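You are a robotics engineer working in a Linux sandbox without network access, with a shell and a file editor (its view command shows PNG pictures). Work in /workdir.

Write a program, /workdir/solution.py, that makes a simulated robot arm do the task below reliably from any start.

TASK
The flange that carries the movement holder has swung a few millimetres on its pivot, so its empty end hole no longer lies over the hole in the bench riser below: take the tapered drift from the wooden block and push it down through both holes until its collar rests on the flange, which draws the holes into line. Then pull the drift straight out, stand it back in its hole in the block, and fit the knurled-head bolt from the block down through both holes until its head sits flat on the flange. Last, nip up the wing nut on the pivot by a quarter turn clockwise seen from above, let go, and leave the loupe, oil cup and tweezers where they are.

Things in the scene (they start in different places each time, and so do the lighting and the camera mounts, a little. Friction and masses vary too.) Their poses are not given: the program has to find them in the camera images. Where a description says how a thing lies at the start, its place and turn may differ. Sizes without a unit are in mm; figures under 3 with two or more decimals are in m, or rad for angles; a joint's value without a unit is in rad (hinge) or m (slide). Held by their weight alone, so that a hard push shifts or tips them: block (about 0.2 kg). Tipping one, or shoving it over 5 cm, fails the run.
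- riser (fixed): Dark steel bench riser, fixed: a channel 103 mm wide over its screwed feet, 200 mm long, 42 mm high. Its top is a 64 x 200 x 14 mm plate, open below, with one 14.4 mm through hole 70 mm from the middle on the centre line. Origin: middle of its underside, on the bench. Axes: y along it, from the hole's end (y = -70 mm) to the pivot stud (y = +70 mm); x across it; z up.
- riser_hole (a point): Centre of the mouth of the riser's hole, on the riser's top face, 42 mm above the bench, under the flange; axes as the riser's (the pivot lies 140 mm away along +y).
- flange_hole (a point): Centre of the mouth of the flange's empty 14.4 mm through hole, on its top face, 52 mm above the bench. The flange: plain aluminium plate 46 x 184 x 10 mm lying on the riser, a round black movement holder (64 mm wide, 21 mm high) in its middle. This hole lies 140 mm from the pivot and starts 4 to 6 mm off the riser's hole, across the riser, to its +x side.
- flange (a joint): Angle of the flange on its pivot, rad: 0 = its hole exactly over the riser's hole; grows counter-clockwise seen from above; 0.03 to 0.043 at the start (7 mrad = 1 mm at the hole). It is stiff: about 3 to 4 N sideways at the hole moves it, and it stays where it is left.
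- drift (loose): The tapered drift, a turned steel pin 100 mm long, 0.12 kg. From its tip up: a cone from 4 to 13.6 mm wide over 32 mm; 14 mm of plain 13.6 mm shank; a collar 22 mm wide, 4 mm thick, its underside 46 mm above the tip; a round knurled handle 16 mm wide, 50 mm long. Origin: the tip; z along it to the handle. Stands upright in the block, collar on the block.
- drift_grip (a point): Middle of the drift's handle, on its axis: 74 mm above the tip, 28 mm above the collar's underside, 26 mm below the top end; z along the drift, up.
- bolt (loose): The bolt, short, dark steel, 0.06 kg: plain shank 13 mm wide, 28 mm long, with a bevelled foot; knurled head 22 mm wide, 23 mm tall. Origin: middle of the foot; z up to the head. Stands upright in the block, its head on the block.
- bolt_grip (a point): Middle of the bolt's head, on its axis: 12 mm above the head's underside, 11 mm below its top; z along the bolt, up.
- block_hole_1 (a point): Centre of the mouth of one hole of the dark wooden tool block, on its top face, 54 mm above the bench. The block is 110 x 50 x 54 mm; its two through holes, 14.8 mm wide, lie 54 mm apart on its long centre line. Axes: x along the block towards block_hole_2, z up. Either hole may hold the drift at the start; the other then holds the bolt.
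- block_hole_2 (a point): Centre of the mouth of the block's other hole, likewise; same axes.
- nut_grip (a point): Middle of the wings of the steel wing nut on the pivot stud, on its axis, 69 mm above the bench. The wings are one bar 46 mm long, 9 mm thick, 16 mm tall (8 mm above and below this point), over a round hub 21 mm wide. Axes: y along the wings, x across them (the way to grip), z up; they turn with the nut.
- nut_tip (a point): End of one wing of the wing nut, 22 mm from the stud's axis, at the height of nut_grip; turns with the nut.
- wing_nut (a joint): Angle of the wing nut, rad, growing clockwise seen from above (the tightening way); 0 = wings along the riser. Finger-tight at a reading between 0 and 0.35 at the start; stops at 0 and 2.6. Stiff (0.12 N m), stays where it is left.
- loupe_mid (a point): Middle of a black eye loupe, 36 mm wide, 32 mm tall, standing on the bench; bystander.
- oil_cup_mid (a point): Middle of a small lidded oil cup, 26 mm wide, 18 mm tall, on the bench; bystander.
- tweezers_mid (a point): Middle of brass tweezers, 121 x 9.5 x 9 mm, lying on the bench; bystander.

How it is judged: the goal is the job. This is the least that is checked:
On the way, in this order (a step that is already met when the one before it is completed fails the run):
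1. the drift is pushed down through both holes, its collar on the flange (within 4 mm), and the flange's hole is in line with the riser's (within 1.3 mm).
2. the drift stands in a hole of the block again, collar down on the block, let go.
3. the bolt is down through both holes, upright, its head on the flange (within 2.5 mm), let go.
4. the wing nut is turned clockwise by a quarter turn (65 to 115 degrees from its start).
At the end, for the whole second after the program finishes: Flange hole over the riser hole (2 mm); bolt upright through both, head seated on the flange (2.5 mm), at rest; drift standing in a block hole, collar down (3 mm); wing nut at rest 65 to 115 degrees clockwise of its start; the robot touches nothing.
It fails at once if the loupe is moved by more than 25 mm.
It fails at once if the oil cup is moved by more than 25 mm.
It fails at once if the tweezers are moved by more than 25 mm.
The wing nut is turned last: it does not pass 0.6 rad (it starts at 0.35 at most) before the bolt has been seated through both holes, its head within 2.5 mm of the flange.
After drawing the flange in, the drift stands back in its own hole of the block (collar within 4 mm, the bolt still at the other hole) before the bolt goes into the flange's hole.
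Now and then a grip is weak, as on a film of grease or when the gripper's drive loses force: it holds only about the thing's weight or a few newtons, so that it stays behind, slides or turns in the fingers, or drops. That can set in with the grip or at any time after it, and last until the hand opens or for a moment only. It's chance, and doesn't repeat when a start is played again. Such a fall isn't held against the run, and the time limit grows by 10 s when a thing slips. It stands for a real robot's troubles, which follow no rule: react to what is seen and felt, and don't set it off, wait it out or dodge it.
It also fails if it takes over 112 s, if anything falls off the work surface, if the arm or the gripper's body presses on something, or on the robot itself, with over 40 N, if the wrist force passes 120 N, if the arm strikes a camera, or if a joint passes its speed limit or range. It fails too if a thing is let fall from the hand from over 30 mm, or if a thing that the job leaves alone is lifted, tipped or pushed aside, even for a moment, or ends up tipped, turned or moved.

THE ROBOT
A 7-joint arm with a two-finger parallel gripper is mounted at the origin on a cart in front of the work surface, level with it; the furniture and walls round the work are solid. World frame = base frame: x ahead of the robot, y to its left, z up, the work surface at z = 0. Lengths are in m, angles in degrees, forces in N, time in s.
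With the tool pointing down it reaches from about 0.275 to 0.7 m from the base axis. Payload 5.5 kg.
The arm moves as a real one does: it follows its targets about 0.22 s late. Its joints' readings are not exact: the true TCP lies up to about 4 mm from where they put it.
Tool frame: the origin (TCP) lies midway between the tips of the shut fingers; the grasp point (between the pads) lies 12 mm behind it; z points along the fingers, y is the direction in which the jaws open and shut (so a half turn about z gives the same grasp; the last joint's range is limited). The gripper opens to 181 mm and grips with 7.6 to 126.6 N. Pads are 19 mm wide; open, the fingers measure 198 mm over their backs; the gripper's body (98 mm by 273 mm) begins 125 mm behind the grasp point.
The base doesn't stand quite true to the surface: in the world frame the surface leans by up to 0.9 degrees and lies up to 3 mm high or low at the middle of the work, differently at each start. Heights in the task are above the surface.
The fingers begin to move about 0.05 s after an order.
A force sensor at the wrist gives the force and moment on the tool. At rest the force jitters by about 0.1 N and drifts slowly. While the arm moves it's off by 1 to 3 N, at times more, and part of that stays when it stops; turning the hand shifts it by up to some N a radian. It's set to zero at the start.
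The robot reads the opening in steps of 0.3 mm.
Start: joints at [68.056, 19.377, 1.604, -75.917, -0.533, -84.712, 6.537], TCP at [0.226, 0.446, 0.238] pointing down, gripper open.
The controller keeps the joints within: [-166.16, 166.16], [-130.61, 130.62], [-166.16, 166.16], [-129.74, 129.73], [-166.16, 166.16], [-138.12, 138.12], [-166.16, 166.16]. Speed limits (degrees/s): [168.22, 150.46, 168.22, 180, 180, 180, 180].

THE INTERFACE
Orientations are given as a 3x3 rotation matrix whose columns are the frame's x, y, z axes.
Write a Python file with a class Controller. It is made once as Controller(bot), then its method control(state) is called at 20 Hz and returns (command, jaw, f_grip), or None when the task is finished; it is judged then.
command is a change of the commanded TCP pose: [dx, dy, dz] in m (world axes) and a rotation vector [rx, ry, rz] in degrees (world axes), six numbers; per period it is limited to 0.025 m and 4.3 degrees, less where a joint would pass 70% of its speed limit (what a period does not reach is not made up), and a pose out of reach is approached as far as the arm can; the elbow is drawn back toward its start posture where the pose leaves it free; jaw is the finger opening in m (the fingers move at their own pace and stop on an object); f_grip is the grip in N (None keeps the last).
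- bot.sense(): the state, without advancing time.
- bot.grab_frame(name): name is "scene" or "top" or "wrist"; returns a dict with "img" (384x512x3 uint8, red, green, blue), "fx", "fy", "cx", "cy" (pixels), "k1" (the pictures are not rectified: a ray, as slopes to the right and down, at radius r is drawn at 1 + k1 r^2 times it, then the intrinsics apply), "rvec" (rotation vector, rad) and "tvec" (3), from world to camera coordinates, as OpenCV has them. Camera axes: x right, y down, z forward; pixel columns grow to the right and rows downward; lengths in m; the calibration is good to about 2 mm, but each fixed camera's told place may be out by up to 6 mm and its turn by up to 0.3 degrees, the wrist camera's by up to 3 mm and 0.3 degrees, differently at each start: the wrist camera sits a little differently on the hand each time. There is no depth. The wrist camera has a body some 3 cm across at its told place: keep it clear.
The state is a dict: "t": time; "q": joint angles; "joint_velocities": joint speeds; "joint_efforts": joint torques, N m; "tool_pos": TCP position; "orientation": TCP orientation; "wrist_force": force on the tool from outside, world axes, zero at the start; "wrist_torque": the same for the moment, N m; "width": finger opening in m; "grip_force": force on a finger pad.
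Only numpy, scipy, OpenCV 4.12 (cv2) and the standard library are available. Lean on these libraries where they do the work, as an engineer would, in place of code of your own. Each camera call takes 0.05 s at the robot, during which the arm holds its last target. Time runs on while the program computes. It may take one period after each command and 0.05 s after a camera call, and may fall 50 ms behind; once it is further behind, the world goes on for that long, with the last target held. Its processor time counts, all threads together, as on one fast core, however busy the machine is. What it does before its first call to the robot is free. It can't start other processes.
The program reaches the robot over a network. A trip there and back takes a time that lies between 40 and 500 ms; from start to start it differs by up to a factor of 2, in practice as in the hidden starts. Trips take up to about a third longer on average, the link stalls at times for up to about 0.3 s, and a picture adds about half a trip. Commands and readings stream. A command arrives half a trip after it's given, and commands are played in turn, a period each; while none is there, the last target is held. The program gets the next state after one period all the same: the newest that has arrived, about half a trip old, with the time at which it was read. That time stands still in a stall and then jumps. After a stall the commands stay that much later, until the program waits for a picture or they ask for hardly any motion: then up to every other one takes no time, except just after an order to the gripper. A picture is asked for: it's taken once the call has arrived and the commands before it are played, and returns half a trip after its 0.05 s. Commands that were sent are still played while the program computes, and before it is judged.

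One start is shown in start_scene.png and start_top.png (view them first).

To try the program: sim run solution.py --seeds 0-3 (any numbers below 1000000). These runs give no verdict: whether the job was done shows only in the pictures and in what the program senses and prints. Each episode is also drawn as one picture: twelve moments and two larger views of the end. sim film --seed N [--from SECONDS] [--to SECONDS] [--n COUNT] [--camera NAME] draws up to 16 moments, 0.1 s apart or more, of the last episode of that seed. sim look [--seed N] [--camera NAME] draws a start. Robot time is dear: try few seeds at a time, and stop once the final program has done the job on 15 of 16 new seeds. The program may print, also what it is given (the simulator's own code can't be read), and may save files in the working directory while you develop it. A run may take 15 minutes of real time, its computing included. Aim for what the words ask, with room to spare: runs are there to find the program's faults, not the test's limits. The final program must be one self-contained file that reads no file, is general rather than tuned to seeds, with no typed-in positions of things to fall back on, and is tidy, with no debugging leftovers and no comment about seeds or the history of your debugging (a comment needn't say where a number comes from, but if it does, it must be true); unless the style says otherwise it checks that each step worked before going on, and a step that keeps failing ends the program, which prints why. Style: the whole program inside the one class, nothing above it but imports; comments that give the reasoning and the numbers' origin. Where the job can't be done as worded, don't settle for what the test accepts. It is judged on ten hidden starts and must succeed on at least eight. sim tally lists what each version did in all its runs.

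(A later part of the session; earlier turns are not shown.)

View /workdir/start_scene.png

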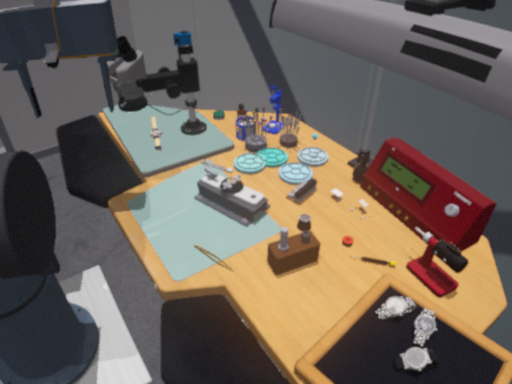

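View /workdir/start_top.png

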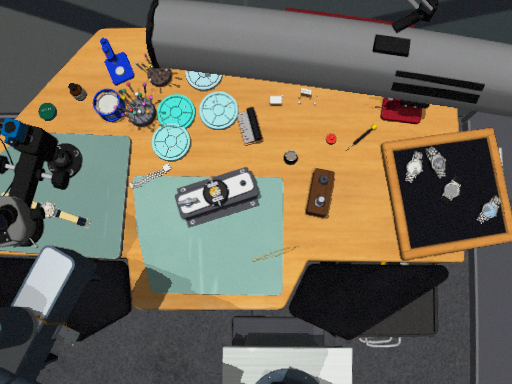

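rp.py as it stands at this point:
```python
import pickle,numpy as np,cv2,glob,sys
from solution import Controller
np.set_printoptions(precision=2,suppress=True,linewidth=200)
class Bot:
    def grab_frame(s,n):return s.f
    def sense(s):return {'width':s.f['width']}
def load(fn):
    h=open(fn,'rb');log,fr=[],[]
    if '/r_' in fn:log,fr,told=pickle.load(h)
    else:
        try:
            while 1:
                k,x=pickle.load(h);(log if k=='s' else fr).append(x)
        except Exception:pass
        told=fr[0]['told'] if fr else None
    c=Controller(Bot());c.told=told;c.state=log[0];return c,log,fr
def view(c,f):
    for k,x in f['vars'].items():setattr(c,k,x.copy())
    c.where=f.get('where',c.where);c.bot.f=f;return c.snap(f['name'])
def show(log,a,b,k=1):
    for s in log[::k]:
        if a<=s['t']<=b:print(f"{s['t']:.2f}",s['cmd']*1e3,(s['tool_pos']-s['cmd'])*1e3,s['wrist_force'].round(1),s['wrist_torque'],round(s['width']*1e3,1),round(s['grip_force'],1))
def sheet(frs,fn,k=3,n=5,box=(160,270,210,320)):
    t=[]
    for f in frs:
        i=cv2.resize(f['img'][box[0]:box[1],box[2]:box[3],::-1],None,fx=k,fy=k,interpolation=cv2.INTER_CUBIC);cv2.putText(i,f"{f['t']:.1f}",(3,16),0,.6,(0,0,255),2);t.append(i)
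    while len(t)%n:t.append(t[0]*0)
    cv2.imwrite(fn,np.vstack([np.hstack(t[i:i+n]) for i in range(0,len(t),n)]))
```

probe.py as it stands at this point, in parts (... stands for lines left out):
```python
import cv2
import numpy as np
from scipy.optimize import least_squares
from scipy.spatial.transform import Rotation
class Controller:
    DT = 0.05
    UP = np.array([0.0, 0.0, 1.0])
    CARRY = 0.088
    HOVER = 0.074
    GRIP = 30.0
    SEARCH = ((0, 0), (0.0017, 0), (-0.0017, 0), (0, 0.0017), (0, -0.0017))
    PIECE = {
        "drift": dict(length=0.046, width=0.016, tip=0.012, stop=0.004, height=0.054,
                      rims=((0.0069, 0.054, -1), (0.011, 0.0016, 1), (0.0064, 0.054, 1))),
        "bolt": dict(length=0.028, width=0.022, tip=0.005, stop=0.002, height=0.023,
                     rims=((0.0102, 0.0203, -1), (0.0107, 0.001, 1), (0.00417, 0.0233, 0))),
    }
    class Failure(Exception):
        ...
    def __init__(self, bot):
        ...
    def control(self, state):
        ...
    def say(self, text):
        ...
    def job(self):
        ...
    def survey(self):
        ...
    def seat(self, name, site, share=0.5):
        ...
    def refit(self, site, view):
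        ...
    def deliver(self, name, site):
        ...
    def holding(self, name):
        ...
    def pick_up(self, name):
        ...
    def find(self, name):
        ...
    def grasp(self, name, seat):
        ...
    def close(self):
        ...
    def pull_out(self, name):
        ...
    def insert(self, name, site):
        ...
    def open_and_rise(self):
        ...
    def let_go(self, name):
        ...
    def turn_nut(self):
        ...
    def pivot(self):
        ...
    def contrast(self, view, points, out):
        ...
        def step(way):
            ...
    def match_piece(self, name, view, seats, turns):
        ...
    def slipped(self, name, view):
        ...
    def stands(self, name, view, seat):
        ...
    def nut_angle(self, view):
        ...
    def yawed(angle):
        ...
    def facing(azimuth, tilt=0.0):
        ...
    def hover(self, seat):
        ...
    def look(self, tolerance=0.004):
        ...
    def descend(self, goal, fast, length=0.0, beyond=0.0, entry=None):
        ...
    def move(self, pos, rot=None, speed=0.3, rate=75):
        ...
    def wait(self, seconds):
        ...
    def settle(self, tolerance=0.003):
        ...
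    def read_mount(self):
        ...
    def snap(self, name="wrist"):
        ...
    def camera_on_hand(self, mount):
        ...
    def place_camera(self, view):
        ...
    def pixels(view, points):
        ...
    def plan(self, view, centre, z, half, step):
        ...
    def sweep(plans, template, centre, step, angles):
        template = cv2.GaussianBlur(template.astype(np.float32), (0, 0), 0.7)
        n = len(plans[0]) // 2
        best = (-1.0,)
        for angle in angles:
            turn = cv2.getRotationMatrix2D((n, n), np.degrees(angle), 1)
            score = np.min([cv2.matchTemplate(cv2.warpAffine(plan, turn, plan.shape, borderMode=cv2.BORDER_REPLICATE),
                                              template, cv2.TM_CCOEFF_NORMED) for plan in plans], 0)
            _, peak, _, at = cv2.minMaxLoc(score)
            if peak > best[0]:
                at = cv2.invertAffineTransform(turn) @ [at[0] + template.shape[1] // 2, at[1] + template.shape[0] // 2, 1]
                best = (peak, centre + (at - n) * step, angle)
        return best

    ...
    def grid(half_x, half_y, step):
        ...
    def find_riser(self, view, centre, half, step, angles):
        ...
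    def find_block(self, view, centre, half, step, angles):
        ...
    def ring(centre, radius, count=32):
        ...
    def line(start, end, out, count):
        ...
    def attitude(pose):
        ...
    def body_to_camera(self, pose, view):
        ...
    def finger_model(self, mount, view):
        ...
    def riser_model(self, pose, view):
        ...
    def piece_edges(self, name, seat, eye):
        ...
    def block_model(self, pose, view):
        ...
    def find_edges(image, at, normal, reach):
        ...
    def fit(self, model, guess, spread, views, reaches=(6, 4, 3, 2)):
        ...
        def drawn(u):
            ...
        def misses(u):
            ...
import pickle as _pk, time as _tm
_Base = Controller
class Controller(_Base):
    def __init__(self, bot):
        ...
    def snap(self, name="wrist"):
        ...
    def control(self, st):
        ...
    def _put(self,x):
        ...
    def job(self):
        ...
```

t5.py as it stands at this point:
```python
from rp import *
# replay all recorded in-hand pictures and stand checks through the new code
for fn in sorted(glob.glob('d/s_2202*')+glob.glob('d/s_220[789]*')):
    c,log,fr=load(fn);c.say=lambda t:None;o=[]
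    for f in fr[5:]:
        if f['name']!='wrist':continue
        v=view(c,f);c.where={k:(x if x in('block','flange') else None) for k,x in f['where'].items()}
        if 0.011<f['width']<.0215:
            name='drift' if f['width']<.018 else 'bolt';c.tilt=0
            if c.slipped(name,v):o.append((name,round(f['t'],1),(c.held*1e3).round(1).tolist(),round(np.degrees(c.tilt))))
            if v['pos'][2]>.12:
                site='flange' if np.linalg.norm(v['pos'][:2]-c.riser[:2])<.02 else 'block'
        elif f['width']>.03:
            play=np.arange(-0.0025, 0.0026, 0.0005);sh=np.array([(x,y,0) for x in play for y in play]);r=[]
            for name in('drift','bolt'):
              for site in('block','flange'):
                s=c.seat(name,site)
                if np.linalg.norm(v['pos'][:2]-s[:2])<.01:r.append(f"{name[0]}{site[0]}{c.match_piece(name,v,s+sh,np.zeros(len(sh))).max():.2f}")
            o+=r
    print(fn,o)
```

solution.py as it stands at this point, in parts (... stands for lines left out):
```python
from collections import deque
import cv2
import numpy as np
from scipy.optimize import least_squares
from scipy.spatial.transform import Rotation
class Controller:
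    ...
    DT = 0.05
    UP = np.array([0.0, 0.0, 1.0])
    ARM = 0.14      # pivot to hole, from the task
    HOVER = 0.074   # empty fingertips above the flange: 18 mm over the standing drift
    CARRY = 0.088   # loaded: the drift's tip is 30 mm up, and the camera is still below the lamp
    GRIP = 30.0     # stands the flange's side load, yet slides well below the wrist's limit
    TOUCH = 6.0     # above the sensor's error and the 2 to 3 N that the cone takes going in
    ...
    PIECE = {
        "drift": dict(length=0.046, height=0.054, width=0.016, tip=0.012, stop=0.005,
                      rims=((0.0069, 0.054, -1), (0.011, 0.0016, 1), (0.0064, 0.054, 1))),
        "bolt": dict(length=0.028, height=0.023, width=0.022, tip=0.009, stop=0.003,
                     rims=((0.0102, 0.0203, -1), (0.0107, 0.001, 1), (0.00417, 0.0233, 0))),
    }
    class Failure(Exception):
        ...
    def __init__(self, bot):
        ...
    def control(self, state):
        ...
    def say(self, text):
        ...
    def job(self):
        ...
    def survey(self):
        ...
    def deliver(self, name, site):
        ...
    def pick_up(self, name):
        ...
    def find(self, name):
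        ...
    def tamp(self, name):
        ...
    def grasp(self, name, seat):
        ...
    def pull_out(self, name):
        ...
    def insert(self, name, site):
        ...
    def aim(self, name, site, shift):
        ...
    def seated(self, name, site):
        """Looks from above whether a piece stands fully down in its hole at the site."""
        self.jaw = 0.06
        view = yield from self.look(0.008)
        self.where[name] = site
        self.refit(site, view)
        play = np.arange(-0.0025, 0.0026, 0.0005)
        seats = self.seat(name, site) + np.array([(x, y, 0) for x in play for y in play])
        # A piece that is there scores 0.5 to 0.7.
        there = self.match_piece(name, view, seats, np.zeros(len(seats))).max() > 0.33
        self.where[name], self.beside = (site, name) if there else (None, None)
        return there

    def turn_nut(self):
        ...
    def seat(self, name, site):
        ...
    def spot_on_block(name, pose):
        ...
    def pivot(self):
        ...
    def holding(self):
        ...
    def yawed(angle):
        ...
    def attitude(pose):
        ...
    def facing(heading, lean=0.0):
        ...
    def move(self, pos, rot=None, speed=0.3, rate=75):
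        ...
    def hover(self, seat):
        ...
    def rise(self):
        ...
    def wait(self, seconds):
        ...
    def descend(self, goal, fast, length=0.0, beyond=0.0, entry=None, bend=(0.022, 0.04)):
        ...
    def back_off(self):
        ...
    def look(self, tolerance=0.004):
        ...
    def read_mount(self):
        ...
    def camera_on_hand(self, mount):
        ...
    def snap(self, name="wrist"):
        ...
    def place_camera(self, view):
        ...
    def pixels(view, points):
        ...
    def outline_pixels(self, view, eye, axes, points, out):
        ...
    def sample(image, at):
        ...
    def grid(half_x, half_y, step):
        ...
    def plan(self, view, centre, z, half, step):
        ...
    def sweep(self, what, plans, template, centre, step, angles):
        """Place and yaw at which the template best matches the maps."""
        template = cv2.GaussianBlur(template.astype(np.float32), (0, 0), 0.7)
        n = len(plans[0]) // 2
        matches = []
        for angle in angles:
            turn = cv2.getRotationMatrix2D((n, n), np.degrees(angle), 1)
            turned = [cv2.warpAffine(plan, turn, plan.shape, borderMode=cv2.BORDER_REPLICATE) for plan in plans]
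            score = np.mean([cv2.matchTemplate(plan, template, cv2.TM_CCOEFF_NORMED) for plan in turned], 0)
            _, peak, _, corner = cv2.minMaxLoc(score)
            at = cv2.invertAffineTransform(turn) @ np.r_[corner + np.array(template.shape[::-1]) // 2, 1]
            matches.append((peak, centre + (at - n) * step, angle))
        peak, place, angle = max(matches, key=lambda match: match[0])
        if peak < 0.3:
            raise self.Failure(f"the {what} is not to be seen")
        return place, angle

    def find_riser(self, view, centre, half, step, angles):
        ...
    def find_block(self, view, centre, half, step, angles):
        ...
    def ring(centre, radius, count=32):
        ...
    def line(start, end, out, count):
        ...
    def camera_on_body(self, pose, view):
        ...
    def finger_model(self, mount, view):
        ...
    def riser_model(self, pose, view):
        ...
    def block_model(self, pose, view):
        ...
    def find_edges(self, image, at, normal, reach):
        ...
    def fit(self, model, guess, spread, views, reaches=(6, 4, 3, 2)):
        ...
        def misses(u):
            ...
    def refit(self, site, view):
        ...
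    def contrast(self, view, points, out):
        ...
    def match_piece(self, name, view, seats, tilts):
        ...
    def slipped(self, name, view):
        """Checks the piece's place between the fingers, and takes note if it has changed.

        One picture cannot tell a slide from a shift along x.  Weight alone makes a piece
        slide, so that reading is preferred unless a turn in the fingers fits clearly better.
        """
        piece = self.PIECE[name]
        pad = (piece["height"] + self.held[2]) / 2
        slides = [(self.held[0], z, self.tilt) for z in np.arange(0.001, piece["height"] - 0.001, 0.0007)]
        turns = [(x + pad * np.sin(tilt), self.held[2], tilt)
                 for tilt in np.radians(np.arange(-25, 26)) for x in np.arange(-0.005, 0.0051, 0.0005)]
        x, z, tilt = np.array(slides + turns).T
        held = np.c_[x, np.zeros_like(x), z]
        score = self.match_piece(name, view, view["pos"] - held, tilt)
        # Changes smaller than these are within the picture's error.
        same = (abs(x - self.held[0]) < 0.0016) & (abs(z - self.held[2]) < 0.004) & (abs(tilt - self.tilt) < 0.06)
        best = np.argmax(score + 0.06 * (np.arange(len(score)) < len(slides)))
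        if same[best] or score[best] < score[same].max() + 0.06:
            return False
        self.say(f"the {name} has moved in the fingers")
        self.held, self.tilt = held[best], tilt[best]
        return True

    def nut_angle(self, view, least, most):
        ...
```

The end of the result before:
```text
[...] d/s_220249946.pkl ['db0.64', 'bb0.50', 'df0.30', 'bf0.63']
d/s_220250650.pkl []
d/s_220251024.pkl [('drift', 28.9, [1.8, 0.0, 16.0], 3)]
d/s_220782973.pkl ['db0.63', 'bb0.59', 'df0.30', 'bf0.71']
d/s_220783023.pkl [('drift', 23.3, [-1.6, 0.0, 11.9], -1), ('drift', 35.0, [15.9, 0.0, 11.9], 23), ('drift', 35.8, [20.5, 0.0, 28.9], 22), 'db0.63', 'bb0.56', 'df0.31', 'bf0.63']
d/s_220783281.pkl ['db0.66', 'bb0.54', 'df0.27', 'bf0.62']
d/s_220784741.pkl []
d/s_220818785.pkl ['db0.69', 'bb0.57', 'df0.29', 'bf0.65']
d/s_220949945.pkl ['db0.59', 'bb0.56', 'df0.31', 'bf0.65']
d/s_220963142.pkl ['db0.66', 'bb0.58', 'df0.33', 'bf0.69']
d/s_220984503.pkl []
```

```bash
cd /workdir; python3 - <<'E'
s=open('solution.py').read()
def R(a,b):
    global s
    assert a in s,a
    s=s.replace(a,b)
R("score = np.mean([cv2","score = np.min([cv2")
R("if peak < 0.3:","if peak < 0.2:")
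R("best = np.argmax(score + 0.06 * (np.arange(len(score)) < len(slides)))","best = np.argmax(score + 0.06 * (np.arange(len(score)) < len(slides)) - 0.4 * abs(tilt - self.tilt))")
open('solution.py','w').write(s)
E
python3 t5.py | grep 783023
cat > t6.py <<'E'
from rp import *
for fn in sorted(glob.glob('d/s_2202*')+glob.glob('d/s_220[789]*')+glob.glob('d/r_*')):
    c,log,fr=load(fn)
    if len(fr)<5:continue
    V=fr[min(5,len(fr)-1)]['vars']
    for f in fr[:4]:f['vars']=V
    top=view(c,fr[0]);ce,an=c.find_block(top,np.array([.48,.03]),.345,.003,np.radians(np.arange(-90,90,6)))
    ce2,an2=c.find_block(view(c,fr[3]),ce,.1,.0015,an+np.radians(np.arange(-8,9,2)))
    v=view(c,fr[2]);play=np.arange(-0.0025, 0.0026, 0.0005);sh=np.array([(x,y,0) for x in play for y in play])
    print(fn,(ce-V['block'][:2])*1e3,(ce2-V['block'][:2])*1e3,np.degrees((an2-V['block'][3]+1)%np.pi-1).round(1),[c.match_piece(n,v,c.seat(n,'flange')+sh,np.zeros(len(sh))).max().round(2) for n in('drift','bolt')])
E
python3 t6.py
```

```text
d/s_220783023.pkl [('drift', 23.3, [-1.6, 0.0, 11.9], -1), ('drift', 35.0, [-1.1, 0.0, 11.9], 6), ('drift', 35.8, [2.9, 0.0, 28.9], 4), 'db0.63', 'bb0.56', 'df0.31', 'bf0.63']
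d/r_219201655.pkl [ 1.25 -1.85] [-0.09  2.7 ] 0.3 [np.float32(0.24), np.float32(0.19)]
d/r_219201790.pkl [-5.09 13.09] [-1.12  2.07] 1.7 [np.float32(0.22), np.float32(0.17)]
d/r_219714860.pkl [-5.83  2.5 ] [-1.66  0.24] 2.6 [np.float32(0.25), np.float32(0.19)]
d/r_219715214.pkl [3.28 6.79] [-0.34  0.22] 0.8 [np.float32(0.32), np.float32(0.17)]
d/s_220248645.pkl [-1.65 -1.46] [-0.82  1.42] 1.9 [np.float32(0.21), np.float32(0.19)]
d/s_220249946.pkl [-6.06  5.42] [0.09 1.13] 0.0 [np.float32(0.3), np.float32(0.18)]
d/s_220250650.pkl [-2.29 11.98] [-1.37  2.54] 1.2 [np.float32(0.25), np.float32(0.19)]
d/s_220251024.pkl [ 0.23 -0.6 ] [-0.8   1.26] 1.2 [np.float32(0.26), np.float32(0.25)]
d/s_220782973.pkl [ 0.17 -0.41] [-0.86  1.45] 1.3 [np.float32(0.26), np.float32(0.25)]
d/s_220783023.pkl [-2.22 11.94] [-1.3   2.49] 1.2 [np.float32(0.26), np.float32(0.21)]
d/s_220783281.pkl [0.98 2.29] [-0.52  0.79] 1.0 [np.float32(0.21), np.float32(0.23)]
d/s_220818785.pkl [4.91 6.89] [-1.3  1.1] 0.9 [np.float32(0.24), np.float32(0.22)]
d/s_220949945.pkl [-1.1   7.22] [-0.24  1.09] 0.9 [np.float32(0.23), np.float32(0.22)]
d/s_220963142.pkl [-9.28  3.48] [-1.84  1.72] -0.7 [np.float32(0.29), np.float32(0.2)]
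d/s_220984503.pkl [-2.16  9.83] [-0.81  0.81] 0.8 [np.float32(0.25), np.float32(0.18)]
```

```bash
cd /workdir; sed -i 's/max() > 0.33/max() > 0.36/; s/# A piece that is there scores 0.5 to 0.7./# A piece that is there scores 0.5 to 0.7, an empty hole up to about 0.3./' solution.py; cat solution.py devtail.py > dev.py; sim run dev.py --seeds 7,12,13,14,15,16,17,18 > o.txt; grep -v "drawn\|printed" o.txt
```

```text
seed 7: ran (26.72 s, 0.78 s of it while the program computed)
  peaks (forces smoothed over 0.04 s; joint_speed as a share of its limit): {'wrist_N': 15.67, 'joint_speed': 0.19}
    /workdir/d/s_221484076.pkl
      9.2 s     [riser [488.  -9.  51.] swing 4.8 drift [ 400. -178.   49.] lean 0.0]
     24.2 s     [touch True [ 0.4  0.2 -7.9] F [ 0.3 -0.8  0.1] swing 4.9]
     25.1 s  drift seated in the flange
    Traceback (most recent call last):
      File "/workdir/dev.py", line 755, in control
        try: r=super().control(st)
               ~~~~~~~~~~~~~~~^^^^
      File "/workdir/dev.py", line 71, in control
        pos, rot = next(self.steps)
                   ~~~~^^^^^^^^^^^^
      File "/workdir/dev.py", line 93, in job
        yield from self.pick_up("drift")
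      File "/workdir/dev.py", line 178, in pick_up
        yield from self.grasp(name, self.seat(name, site))
      File "/workdir/dev.py", line 227, in grasp
        yield from self.descend(seat + (piece["tip"] - 0.0073) * self.UP, 0.09)
      File "/workdir/dev.py", line 777, in descend
        F=np.array(F); m=F[(F[:,0]<.004)&(F[:,0]>.002)]
                            ~^^^^^
    IndexError: too many indices for array: array is 1-dimensional, but 2 were indexed
seed 12: ran (67.26 s, 2.06 s of it while the program computed)
  peaks (forces smoothed over 0.04 s; joint_speed as a share of its limit): {'wrist_N': 45.83, 'joint_speed': 0.3}
    /workdir/d/s_221485014.pkl
      9.7 s     [riser [461. 142.  51.] swing 4.9 drift [ 586. -166.   55.] lean 5.3]
     24.1 s     [touch True [ 0.3  0.2 -0.8] F [ 2.6 -1.5 -0.6] swing 4.9]
     24.4 s  drift seated in the flange
     29.1 s  drift out again, holes 0.5 mm apart
     37.2 s     [touch True [ 0.5  0.1 -0.4] F [-0.   0.3 -1.3] swing 0.5]
     37.5 s  drift seated in the block
     53.8 s     [touch True [0.2 0.3 0.1] F [-0.1  0.2 -0.6] swing 0.4]
     54.1 s  bolt seated in the flange
     57.9 s     [nut 5 swing 0.9]
     65.2 s     [nut 94 swing 0.4]
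     65.2 s  wing nut turned by 88 degrees
     65.2 s  done
seed 13: ran (61.33 s, 1.82 s of it while the program computed)
  peaks (forces smoothed over 0.04 s; joint_speed as a share of its limit): {'wrist_N': 45.53, 'joint_speed': 0.3}
    /workdir/d/s_221486081.pkl
      9.0 s     [riser [530.  72.  51.] swing 4.4 drift [ 557. -120.   51.] lean 0.8]
     21.9 s     [touch True [ 0.3  0.2 -0.3] F [ 3.3 -0.9 -0.7] swing 4.5]
     22.2 s  drift seated in the flange
     26.7 s  drift out again, holes 0.2 mm apart
     28.6 s     [refit block [1.8 0.7]]
     33.5 s     [touch True [ 0.4 -0.1 -0.3] F [ 0.   0.2 -1.2] swing 0.2]
     33.7 s  drift seated in the block
     48.1 s     [touch True [0.3 0.3 0.4] F [ 0.4  0.3 -0.7] swing 0.3]
     48.4 s  bolt seated in the flange
     52.3 s     [nut 18 swing -0.0]
     59.5 s     [nut 108 swing -0.0]
     59.5 s  wing nut turned by 89 degrees
     59.5 s  done
seed 14: ran (68.48 s, 2.14 s of it while the program computed)
  peaks (forces smoothed over 0.04 s; joint_speed as a share of its limit): {'wrist_N': 45.19, 'joint_speed': 0.32}
    /workdir/d/s_221486231.pkl
     10.0 s     [riser [461. 133.  50.] swing 5.4 drift [ 581. -107.   53.] lean 3.8]
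     24.5 s     [touch True [ 0.4  0.3 -0.6] F [ 3.   0.9 -0.7] swing 5.3]
     24.8 s  drift seated in the flange
     29.5 s  drift out again, holes 0.4 mm apart
     37.0 s     [touch True [ 0.4  0.1 -0.4] F [-0.4  0.1 -1.3] swing 0.4]
     37.3 s  drift seated in the block
     53.5 s     [touch True [0.3 0.3 0.3] F [-0.2 -0.4 -0.5] swing 0.6]
     53.8 s  bolt seated in the flange
     59.1 s     [nut 11 swing 0.3]
     66.4 s     [nut 100 swing 0.7]
     66.4 s  wing nut turned by 88 degrees
     66.4 s  done
seed 15: ran (28.43 s, 0.92 s of it while the program computed)
  peaks (forces smoothed over 0.04 s; joint_speed as a share of its limit): {'wrist_N': 16.09, 'joint_speed': 0.18}
    /workdir/d/s_221596165.pkl
     10.4 s     [riser [482.  34.  47.] swing 5.5 drift [ 501. -169.   46.] lean 0.0]
     17.0 s     [refit block [2.6 0.9]]
     25.7 s     [touch True [ 0.4  0.2 -7.9] F [ 0.4 -2.9 -0.1] swing 5.6]
     26.8 s  drift seated in the flange
    Traceback (most recent call last):
      File "/workdir/dev.py", line 755, in control
        try: r=super().control(st)
               ~~~~~~~~~~~~~~~^^^^
      File "/workdir/dev.py", line 71, in control
        pos, rot = next(self.steps)
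                   ~~~~^^^^^^^^^^^^
      File "/workdir/dev.py", line 93, in job
        yield from self.pick_up("drift")
      File "/workdir/dev.py", line 178, in pick_up
        yield from self.grasp(name, self.seat(name, site))
      File "/workdir/dev.py", line 227, in grasp
        yield from self.descend(seat + (piece["tip"] - 0.0073) * self.UP, 0.09)
      File "/workdir/dev.py", line 777, in descend
        F=np.array(F); m=F[(F[:,0]<.004)&(F[:,0]>.002)]
                            ~^^^^^
    IndexError: too many indices for array: array is 1-dimensional, but 2 were indexed
seed 16: ran (62.4 s, 1.79 s of it while the program computed)
  peaks (forces smoothed over 0.04 s; joint_speed as a share of its limit): {'wrist_N': 45.14, 'joint_speed': 0.3}
    /workdir/d/s_221667524.pkl
      9.4 s     [riser [550.  76.  52.] swing 5.4 drift [ 582. -170.   56.] lean 4.8]
     22.2 s     [touch True [0.4 0.3 0.5] F [ 2.8  0.1 -0.6] swing 5.6]
     22.6 s  drift seated in the flange
     27.1 s  drift out again, holes 0.6 mm apart
     34.0 s     [touch True [ 0.3  0.2 -0.4] F [-0.5  0.1 -1.3] swing 0.6]
     34.3 s  drift seated in the block
     49.3 s     [touch True [0.3 0.3 0. ] F [-0.4  0.2 -0.6] swing 0.6]
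     49.6 s  bolt seated in the flange
     53.5 s     [nut -1 swing 1.1]
     60.6 s     [nut 90 swing 0.5]
     60.6 s  wing nut turned by 90 degrees
     60.6 s  done
seed 17: ran (77.84 s, 2.1 s of it while the program computed)
  peaks (forces smoothed over 0.04 s; joint_speed as a share of its limit): {'wrist_N': 46.86, 'joint_speed': 0.3}
    /workdir/d/s_221675960.pkl
     10.1 s     [riser [429. 114.  52.] swing 4.7 drift [ 510. -132.   50.] lean 0.0]
     24.5 s     [touch True [ 0.2  0.2 -1.1] F [ 3.2 -0.9 -0.6] swing 4.8]
     24.8 s  drift seated in the flange
     29.3 s  drift out again, holes 1.4 mm apart
     35.3 s     [touch True [ 0.4  0.2 -0.2] F [ 3.6 -0.4 -0.9] swing 1.4]
     35.6 s  drift seated in the flange
     40.3 s  drift out again, holes 0.5 mm apart
     47.9 s     [touch True [ 0.6  0.3 -0.4] F [ 0.5  0.2 -1.5] swing 0.5]
     48.2 s  drift seated in the block
     64.1 s     [touch True [ 0.2  0.3 -0. ] F [ 0.2 -0.  -0.4] swing 0.5]
     64.4 s  bolt seated in the flange
     68.6 s     [nut 7 swing 0.2]
     75.9 s     [nut 100 swing -0.1]
     75.9 s  wing nut turned by 92 degrees
     75.9 s  done
seed 18: ran (61.76 s, 1.61 s of it while the program computed)
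  peaks (forces smoothed over 0.04 s; joint_speed as a share of its limit): {'wrist_N': 46.77, 'joint_speed': 0.29}
    /workdir/d/s_221708097.pkl
      9.2 s     [riser [479.  44.  52.] swing 6.0 drift [ 515. -109.   53.] lean 0.0]
     22.5 s     [touch True [ 0.4  0.2 -0.6] F [ 2.9 -2.2 -0.6] swing 6.0]
     22.8 s  drift seated in the flange
     27.4 s  drift out again, holes 0.0 mm apart
     29.2 s     [refit block [0. 0.]]
     34.1 s     [touch True [ 0.4  0.1 -0.4] F [-0.   0.8 -1.3] swing 0.0]
     34.4 s  drift seated in the block
     48.9 s     [touch True [0.3 0.3 0.3] F [ 0.2 -0.  -0.5] swing 0.0]
     49.2 s  bolt seated in the flange
     52.7 s     [nut 10 swing 0.4]
     59.8 s     [nut 101 swing 0.1]
     59.8 s  wing nut turned by 90 degrees
     59.8 s  done
8 run
```

```bash
cd /workdir; sed -i 's/F=np.array(F); m=/F=np.array(F).reshape(-1,4); m=/' devtail.py; cat > t7.py <<'E'
from rp import *
c,log,fr=load('d/s_221486081.pkl');show(log,54.2,58.3,4)
for fn in('d/s_221485014.pkl','d/s_221486231.pkl','d/s_221667524.pkl','d/s_221675960.pkl','d/s_221708097.pkl'):
    c,log,fr=load(fn);s=max(log,key=lambda s:np.linalg.norm(s['wrist_force']));print(s['t'],s['wrist_force'])
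c,log,fr=load('d/s_221484076.pkl');show(log,19.5,25.2,6);a=fr[5:8]
c,log,fr=load('d/s_221596165.pkl');a+=fr[5:8]
c,log,fr=load('d/s_221675960.pkl');show(log,22.5,28.5,5);a+=fr[6:9]
c,log,fr=load('d/s_221708097.pkl')
for f in fr[5:]:
    v=view(c,f)
    if np.linalg.norm(v['pos'][:2]-c.block[:2])<.04:
        p,sh=c.fit(c.block_model, np.r_[c.block[:9], np.zeros(4)],[0.004, 0.004, 0.0001, 0.05] + [0.001] * 5 + [0.0004] * 4, [v]);print(f['t'],(p-c.block)[:4]*1e3,sh)
a+=[fr[5],fr[8],fr[9]]
sheet(a,'m.png',k=3,n=6,box=(145,275,215,310))
E
python3 t7.py
```

View /workdir/m.png

```text
54.23 [556.87 209.4   65.37] [0.59 0.43 9.08] [ 0.3  0.3 -0.1] [-0.    0.    0.01] 29.9 0.0
54.42 [556.87 209.4   64.21] [0.32 0.31 5.36] [ 0.4  0.  -0.4] [-0.01  0.01 -0.01] 29.9 0.0
54.63 [556.87 209.4   63.55] [0.24 0.27 2.99] [0.1 0.3 0.1] [0.   0.01 0.  ] 29.9 0.0
54.83 [556.87 209.4   63.55] [0.25 0.26 1.55] [ 0.1  0.1 -0.1] [ 0.    0.01 -0.01] 29.9 0.0
55.04 [556.87 209.4   63.55] [-0.03  0.13  0.54] [-0.1  0.   0.2] [-0.    0.01  0.  ] 29.3 0.0
55.24 [556.87 209.4   63.55] [ 0.14 -0.25  0.18] [5.5 0.9 5.1] [ 0.23 -1.54 -0.  ] 15.3 29.9
55.43 [556.87 209.4   63.55] [ 0.08 -0.27  0.12] [8.2 1.6 9.5] [ 0.52 -2.27 -0.  ] 15.3 30.3
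55.64 [556.87 209.39  63.57] [ 0.04 -0.3   0.02] [10.7  3.2 14.8] [ 0.94 -3.03  0.  ] 15.3 30.9
55.83 [556.87 209.37  63.62] [-0.02 -0.3  -0.1 ] [13.2  4.5 19.6] [ 1.29 -3.75  0.01] 15.6 31.4
56.04 [556.88 209.35  63.7 ] [ 0.   -0.26 -0.2 ] [11.9  3.2 21. ] [ 1.01 -3.36  0.14] 15.6 31.5
56.23 [556.89 209.32  63.8 ] [ 0.05 -0.2  -0.35] [ 7.4  1.9 23.4] [ 0.57 -2.08  0.15] 15.6 31.8
56.44 [556.9  209.28  63.91] [ 0.14 -0.13 -0.54] [ 1.8  0.4 28.6] [ 0.11 -0.51  0.15] 15.6 32.3
56.61 [556.91 209.24  64.03] [ 0.11 -0.11 -0.66] [ 2.5  1.4 26.1] [ 0.19 -0.66  0.15] 15.6 32.1
56.84 [556.92 209.21  64.15] [ 0.09 -0.1  -0.78] [ 2.8  1.6 24. ] [ 0.31 -0.76  0.15] 15.6 31.8
57.03 [556.94 209.17  64.26] [ 0.06 -0.11 -0.9 ] [ 3.3  1.9 22.3] [ 0.41 -0.83  0.15] 15.6 31.7
57.23 [556.94 209.15  64.35] [ 0.04 -0.09 -0.99] [ 3.6  2.4 20.6] [ 0.52 -0.9   0.14] 15.6 31.5
57.42 [556.95 209.12  64.41] [ 0.02 -0.11 -1.05] [ 3.5  2.6 19.7] [ 0.61 -0.94  0.14] 15.6 31.4
57.64 [556.95 209.11  64.45] [ 0.   -0.14 -1.09] [ 4.1  3.3 17.7] [ 0.72 -0.95  0.14] 15.6 31.2
57.84 [556.95 209.11  64.46] [-0.01 -0.15 -1.1 ] [ 3.8  3.7 18. ] [ 0.81 -0.94  0.13] 15.3 31.2
58.04 [556.95 209.11  64.46] [-0.02 -0.17 -1.1 ] [ 3.6  3.5 17.4] [ 0.84 -0.93  0.12] 15.3 31.2
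58.23 [556.95 209.11  64.46] [ 0.03 -0.09 -1.21] [ 0.4 -0.6 26.3] [-0.4  -0.01  0.1 ] 15.6 32.1
64.025 [-7.98  1.44 48.11]
65.275 [-5.95  1.06 47.72]
59.5333 [-12.51  -2.48  45.46]
74.6917 [-7.13  3.68 47.92]
58.575 [-6.36  2.46 48.86]
19.68 [489.87  -9.91 100.69] [ 0.69  0.17 11.88] [ 0.  -0.2 -1.1] [0.01 0.01 0.01] 15.3 30.0
19.98 [488.39  -9.59  93.19] [ 2.04 -0.14 11.72] [-0.2 -0.4 -0.9] [ 0.    0.01 -0.01] 15.3 30.0
20.29 [486.9   -9.26  85.69] [ 2.35 -0.22 11.51] [-0.2 -0.2 -1. ] [-0.01 -0.   -0.  ] 15.3 30.0
20.58 [486.67  -9.21  78.19] [ 1.2   0.05 11.73] [ 0.1 -0.5 -1. ] [-0.02 -0.08 -0.01] 15.3 30.0
20.88 [486.67  -9.21  70.69] [ 0.43  0.11 11.85] [ 0.2 -0.9  1.2] [-0.2  -0.1  -0.01] 15.3 30.0
21.18 [486.67  -9.21  65.06] [0.22 0.18 9.83] [ 0.3 -1.2  0.6] [-0.29 -0.07 -0.01] 15.3 30.0
21.49 [486.67  -9.21  63.09] [0.07 0.27 4.63] [-0.  -1.   0.8] [-0.18 -0.07  0.  ] 15.3 30.0
21.79 [486.67  -9.21  62.09] [0.18 0.28 2.35] [ 0.5 -0.9  0. ] [-0.12 -0.09 -0.01] 15.3 30.0
22.08 [486.67  -9.21  61.31] [0.22 0.28 1.76] [ 0.4 -0.7  0.2] [-0.08 -0.1  -0.01] 15.3 30.0
22.39 [486.67  -9.21  60.64] [0.28 0.23 1.61] [-0.  -0.7  2.9] [-0.07 -0.05  0.  ] 15.3 30.0
22.69 [486.67  -9.21  59.96] [0.17 0.23 1.45] [ 0.2 -0.7  2.8] [-0.09 -0.01 -0.  ] 15.3 30.0
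22.99 [486.67  -9.21  58.96] [0.18 0.23 1.79] [-0.  -0.8  2.8] [-0.11  0.   -0.  ] 15.3 30.0
23.29 [486.67  -9.21  57.46] [0.18 0.25 2.44] [-0.1 -1.   2.7] [-0.12 -0.01  0.  ] 15.3 30.0
23.58 [486.67  -9.21  55.21] [0.19 0.24 3.49] [-0.2 -0.9  2.7] [-0.13  0.   -0.01] 15.3 30.0
23.89 [486.67  -9.21  53.6 ] [0.19 0.25 3.17] [ 0.1 -0.9  2.6] [-0.13  0.   -0.01] 15.3 30.0
24.19 [486.67  -9.21  55.08] [ 0.31  0.23 -0.4 ] [-1.1 -0.1 13.3] [0.19 0.29 0.  ] 15.3 34.0
24.48 [486.67  -9.21  55.08] [ 0.47  0.21 -0.5 ] [-1.4  0.1 15.2] [0.26 0.33 0.  ] 15.3 35.0
25.10 [486.67  -9.21  55.08] [ 0.31  0.18 -0.48] [-0.2 -1.8  2.2] [-0.31  0.01 -0.01] 18.8 0.9
22.62 [427.85 113.32  68.98] [ 0.51  0.19 14.31] [ 3.4 -0.8 -0.1] [-0.3  -1.    0.01] 15.3 29.9
22.88 [427.85 113.32  65.87] [ 0.25  0.18 11.06] [ 2.8 -1.2  2.7] [-0.34 -0.91 -0.  ] 15.3 30.0
23.10 [427.85 113.32  64.54] [0.07 0.19 7.04] [ 3.1 -0.8 -0.7] [-0.3  -0.94  0.  ] 15.3 29.9
23.38 [427.85 113.32  63.74] [0.13 0.23 3.63] [ 3.3 -0.8 -0.6] [-0.29 -0.91  0.01] 15.3 29.9
23.62 [427.85 113.32  63.07] [0.14 0.24 2.49] [ 2.8 -0.9 -0.6] [-0.27 -0.8   0.  ] 15.3 29.9
23.89 [427.85 113.32  62.49] [0.16 0.24 1.95] [ 2.9 -0.8 -0.6] [-0.25 -0.74  0.  ] 15.3 29.9
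24.10 [427.85 113.32  61.96] [0.16 0.24 1.87] [ 2.8 -0.8 -0.5] [-0.24 -0.72  0.  ] 15.3 29.9
24.38 [427.85 113.32  61.31] [0.2  0.22 1.85] [ 2.4 -0.7  5.4] [-0.13 -0.58  0.01] 15.3 29.9
24.63 [427.85 113.32  63.52] [ 0.3   0.18 -0.56] [ 1.1 -0.1 17.8] [ 0.06 -0.25  0.02] 15.3 29.9
24.88 [428.5  113.25  63.37] [-0.43  0.22 -0.64] [3.2 0.3 1.7] [ 0.08 -0.37  0.01] 16.2 0.1
25.12 [428.5  113.25  60.03] [-0.73  0.31  2.65] [0.3 0.  0.2] [-0.01  0.01  0.02] 31.8 0.0
25.38 [428.5  113.25  57.37] [-2.1  -0.54  5.4 ] [ 0.2 -0.3  0.2] [-0.    0.02  0.01] 32.1 0.0
25.61 [428.5  113.25  56.16] [-3.1  -1.05  5.09] [ 0.3 -0.1  0.1] [-0.01  0.    0.01] 32.1 0.0
25.88 [428.5  113.25  61.12] [-0.13  0.19 -2.38] [-0.1 -0.2 -0. ] [0.   0.   0.01] 32.1 0.0
26.12 [428.5  113.25  61.62] [ 1.39  0.74 -3.84] [ 0.5 -0.1  0.1] [0.01 0.   0.01] 32.1 0.0
26.39 [428.5  113.25  62.12] [-1.31 -0.48 -4.24] [ 0.1 -0.2 -0.1] [-0.01  0.05  0.02] 32.1 0.0
26.64 [428.5  113.25  62.62] [-0.04  0.03 -1.55] [ 0.3 -0.1  0.3] [0.   0.02 0.02] 32.1 0.0
26.88 [428.5  113.25  63.12] [ 0.22  0.05 -0.86] [ 0.6 -0.1  0.2] [0.01 0.01 0.02] 32.1 0.0
27.14 [428.5  113.25  63.62] [ 0.14  0.27 -0.77] [ 0.4 -0.2 -0. ] [0.01 0.02 0.01] 32.1 0.0
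27.39 [428.5  113.25  65.01] [ 0.15  0.21 -1.65] [ 0.5  0.1 -1.6] [ 0.06 -0.03  0.01] 15.3 30.0
27.58 [428.5  113.25  70.29] [ 0.18  0.17 -6.53] [ 0.2  0.5 -1.7] [0.15 0.04 0.02] 15.3 30.0
27.88 [428.5  113.25  79.98] [  0.13   0.28 -15.2 ] [ 1.1 -0.1 -1.9] [-0.02 -0.18  0.02] 15.3 30.0
28.14 [428.5  113.25  89.98] [  0.05   0.46 -20.95] [ 1.9 -0.9 -1.9] [-0.3  -0.46  0.01] 15.3 30.0
28.34 [428.5  113.25 100.27] [ -0.1    0.74 -24.65] [ 2.  -3.1 -2.4] [-0.99 -0.64 -0.01] 15.3 30.0
15.6083 [-0.27 -0.18  0.   -1.63] 0.19117647058823528
29.2417 [ 3.09 -4.09 -0.   42.8 ] 0.13043478260869565
35.55 [-0.15 -0.11  0.01  5.57] 0.9375
36.9417 [-0.28 -0.05  0.03 -2.36] 0.9456521739130435
42.9 [ 0.1   0.12  0.   -2.82] 0.543859649122807
```

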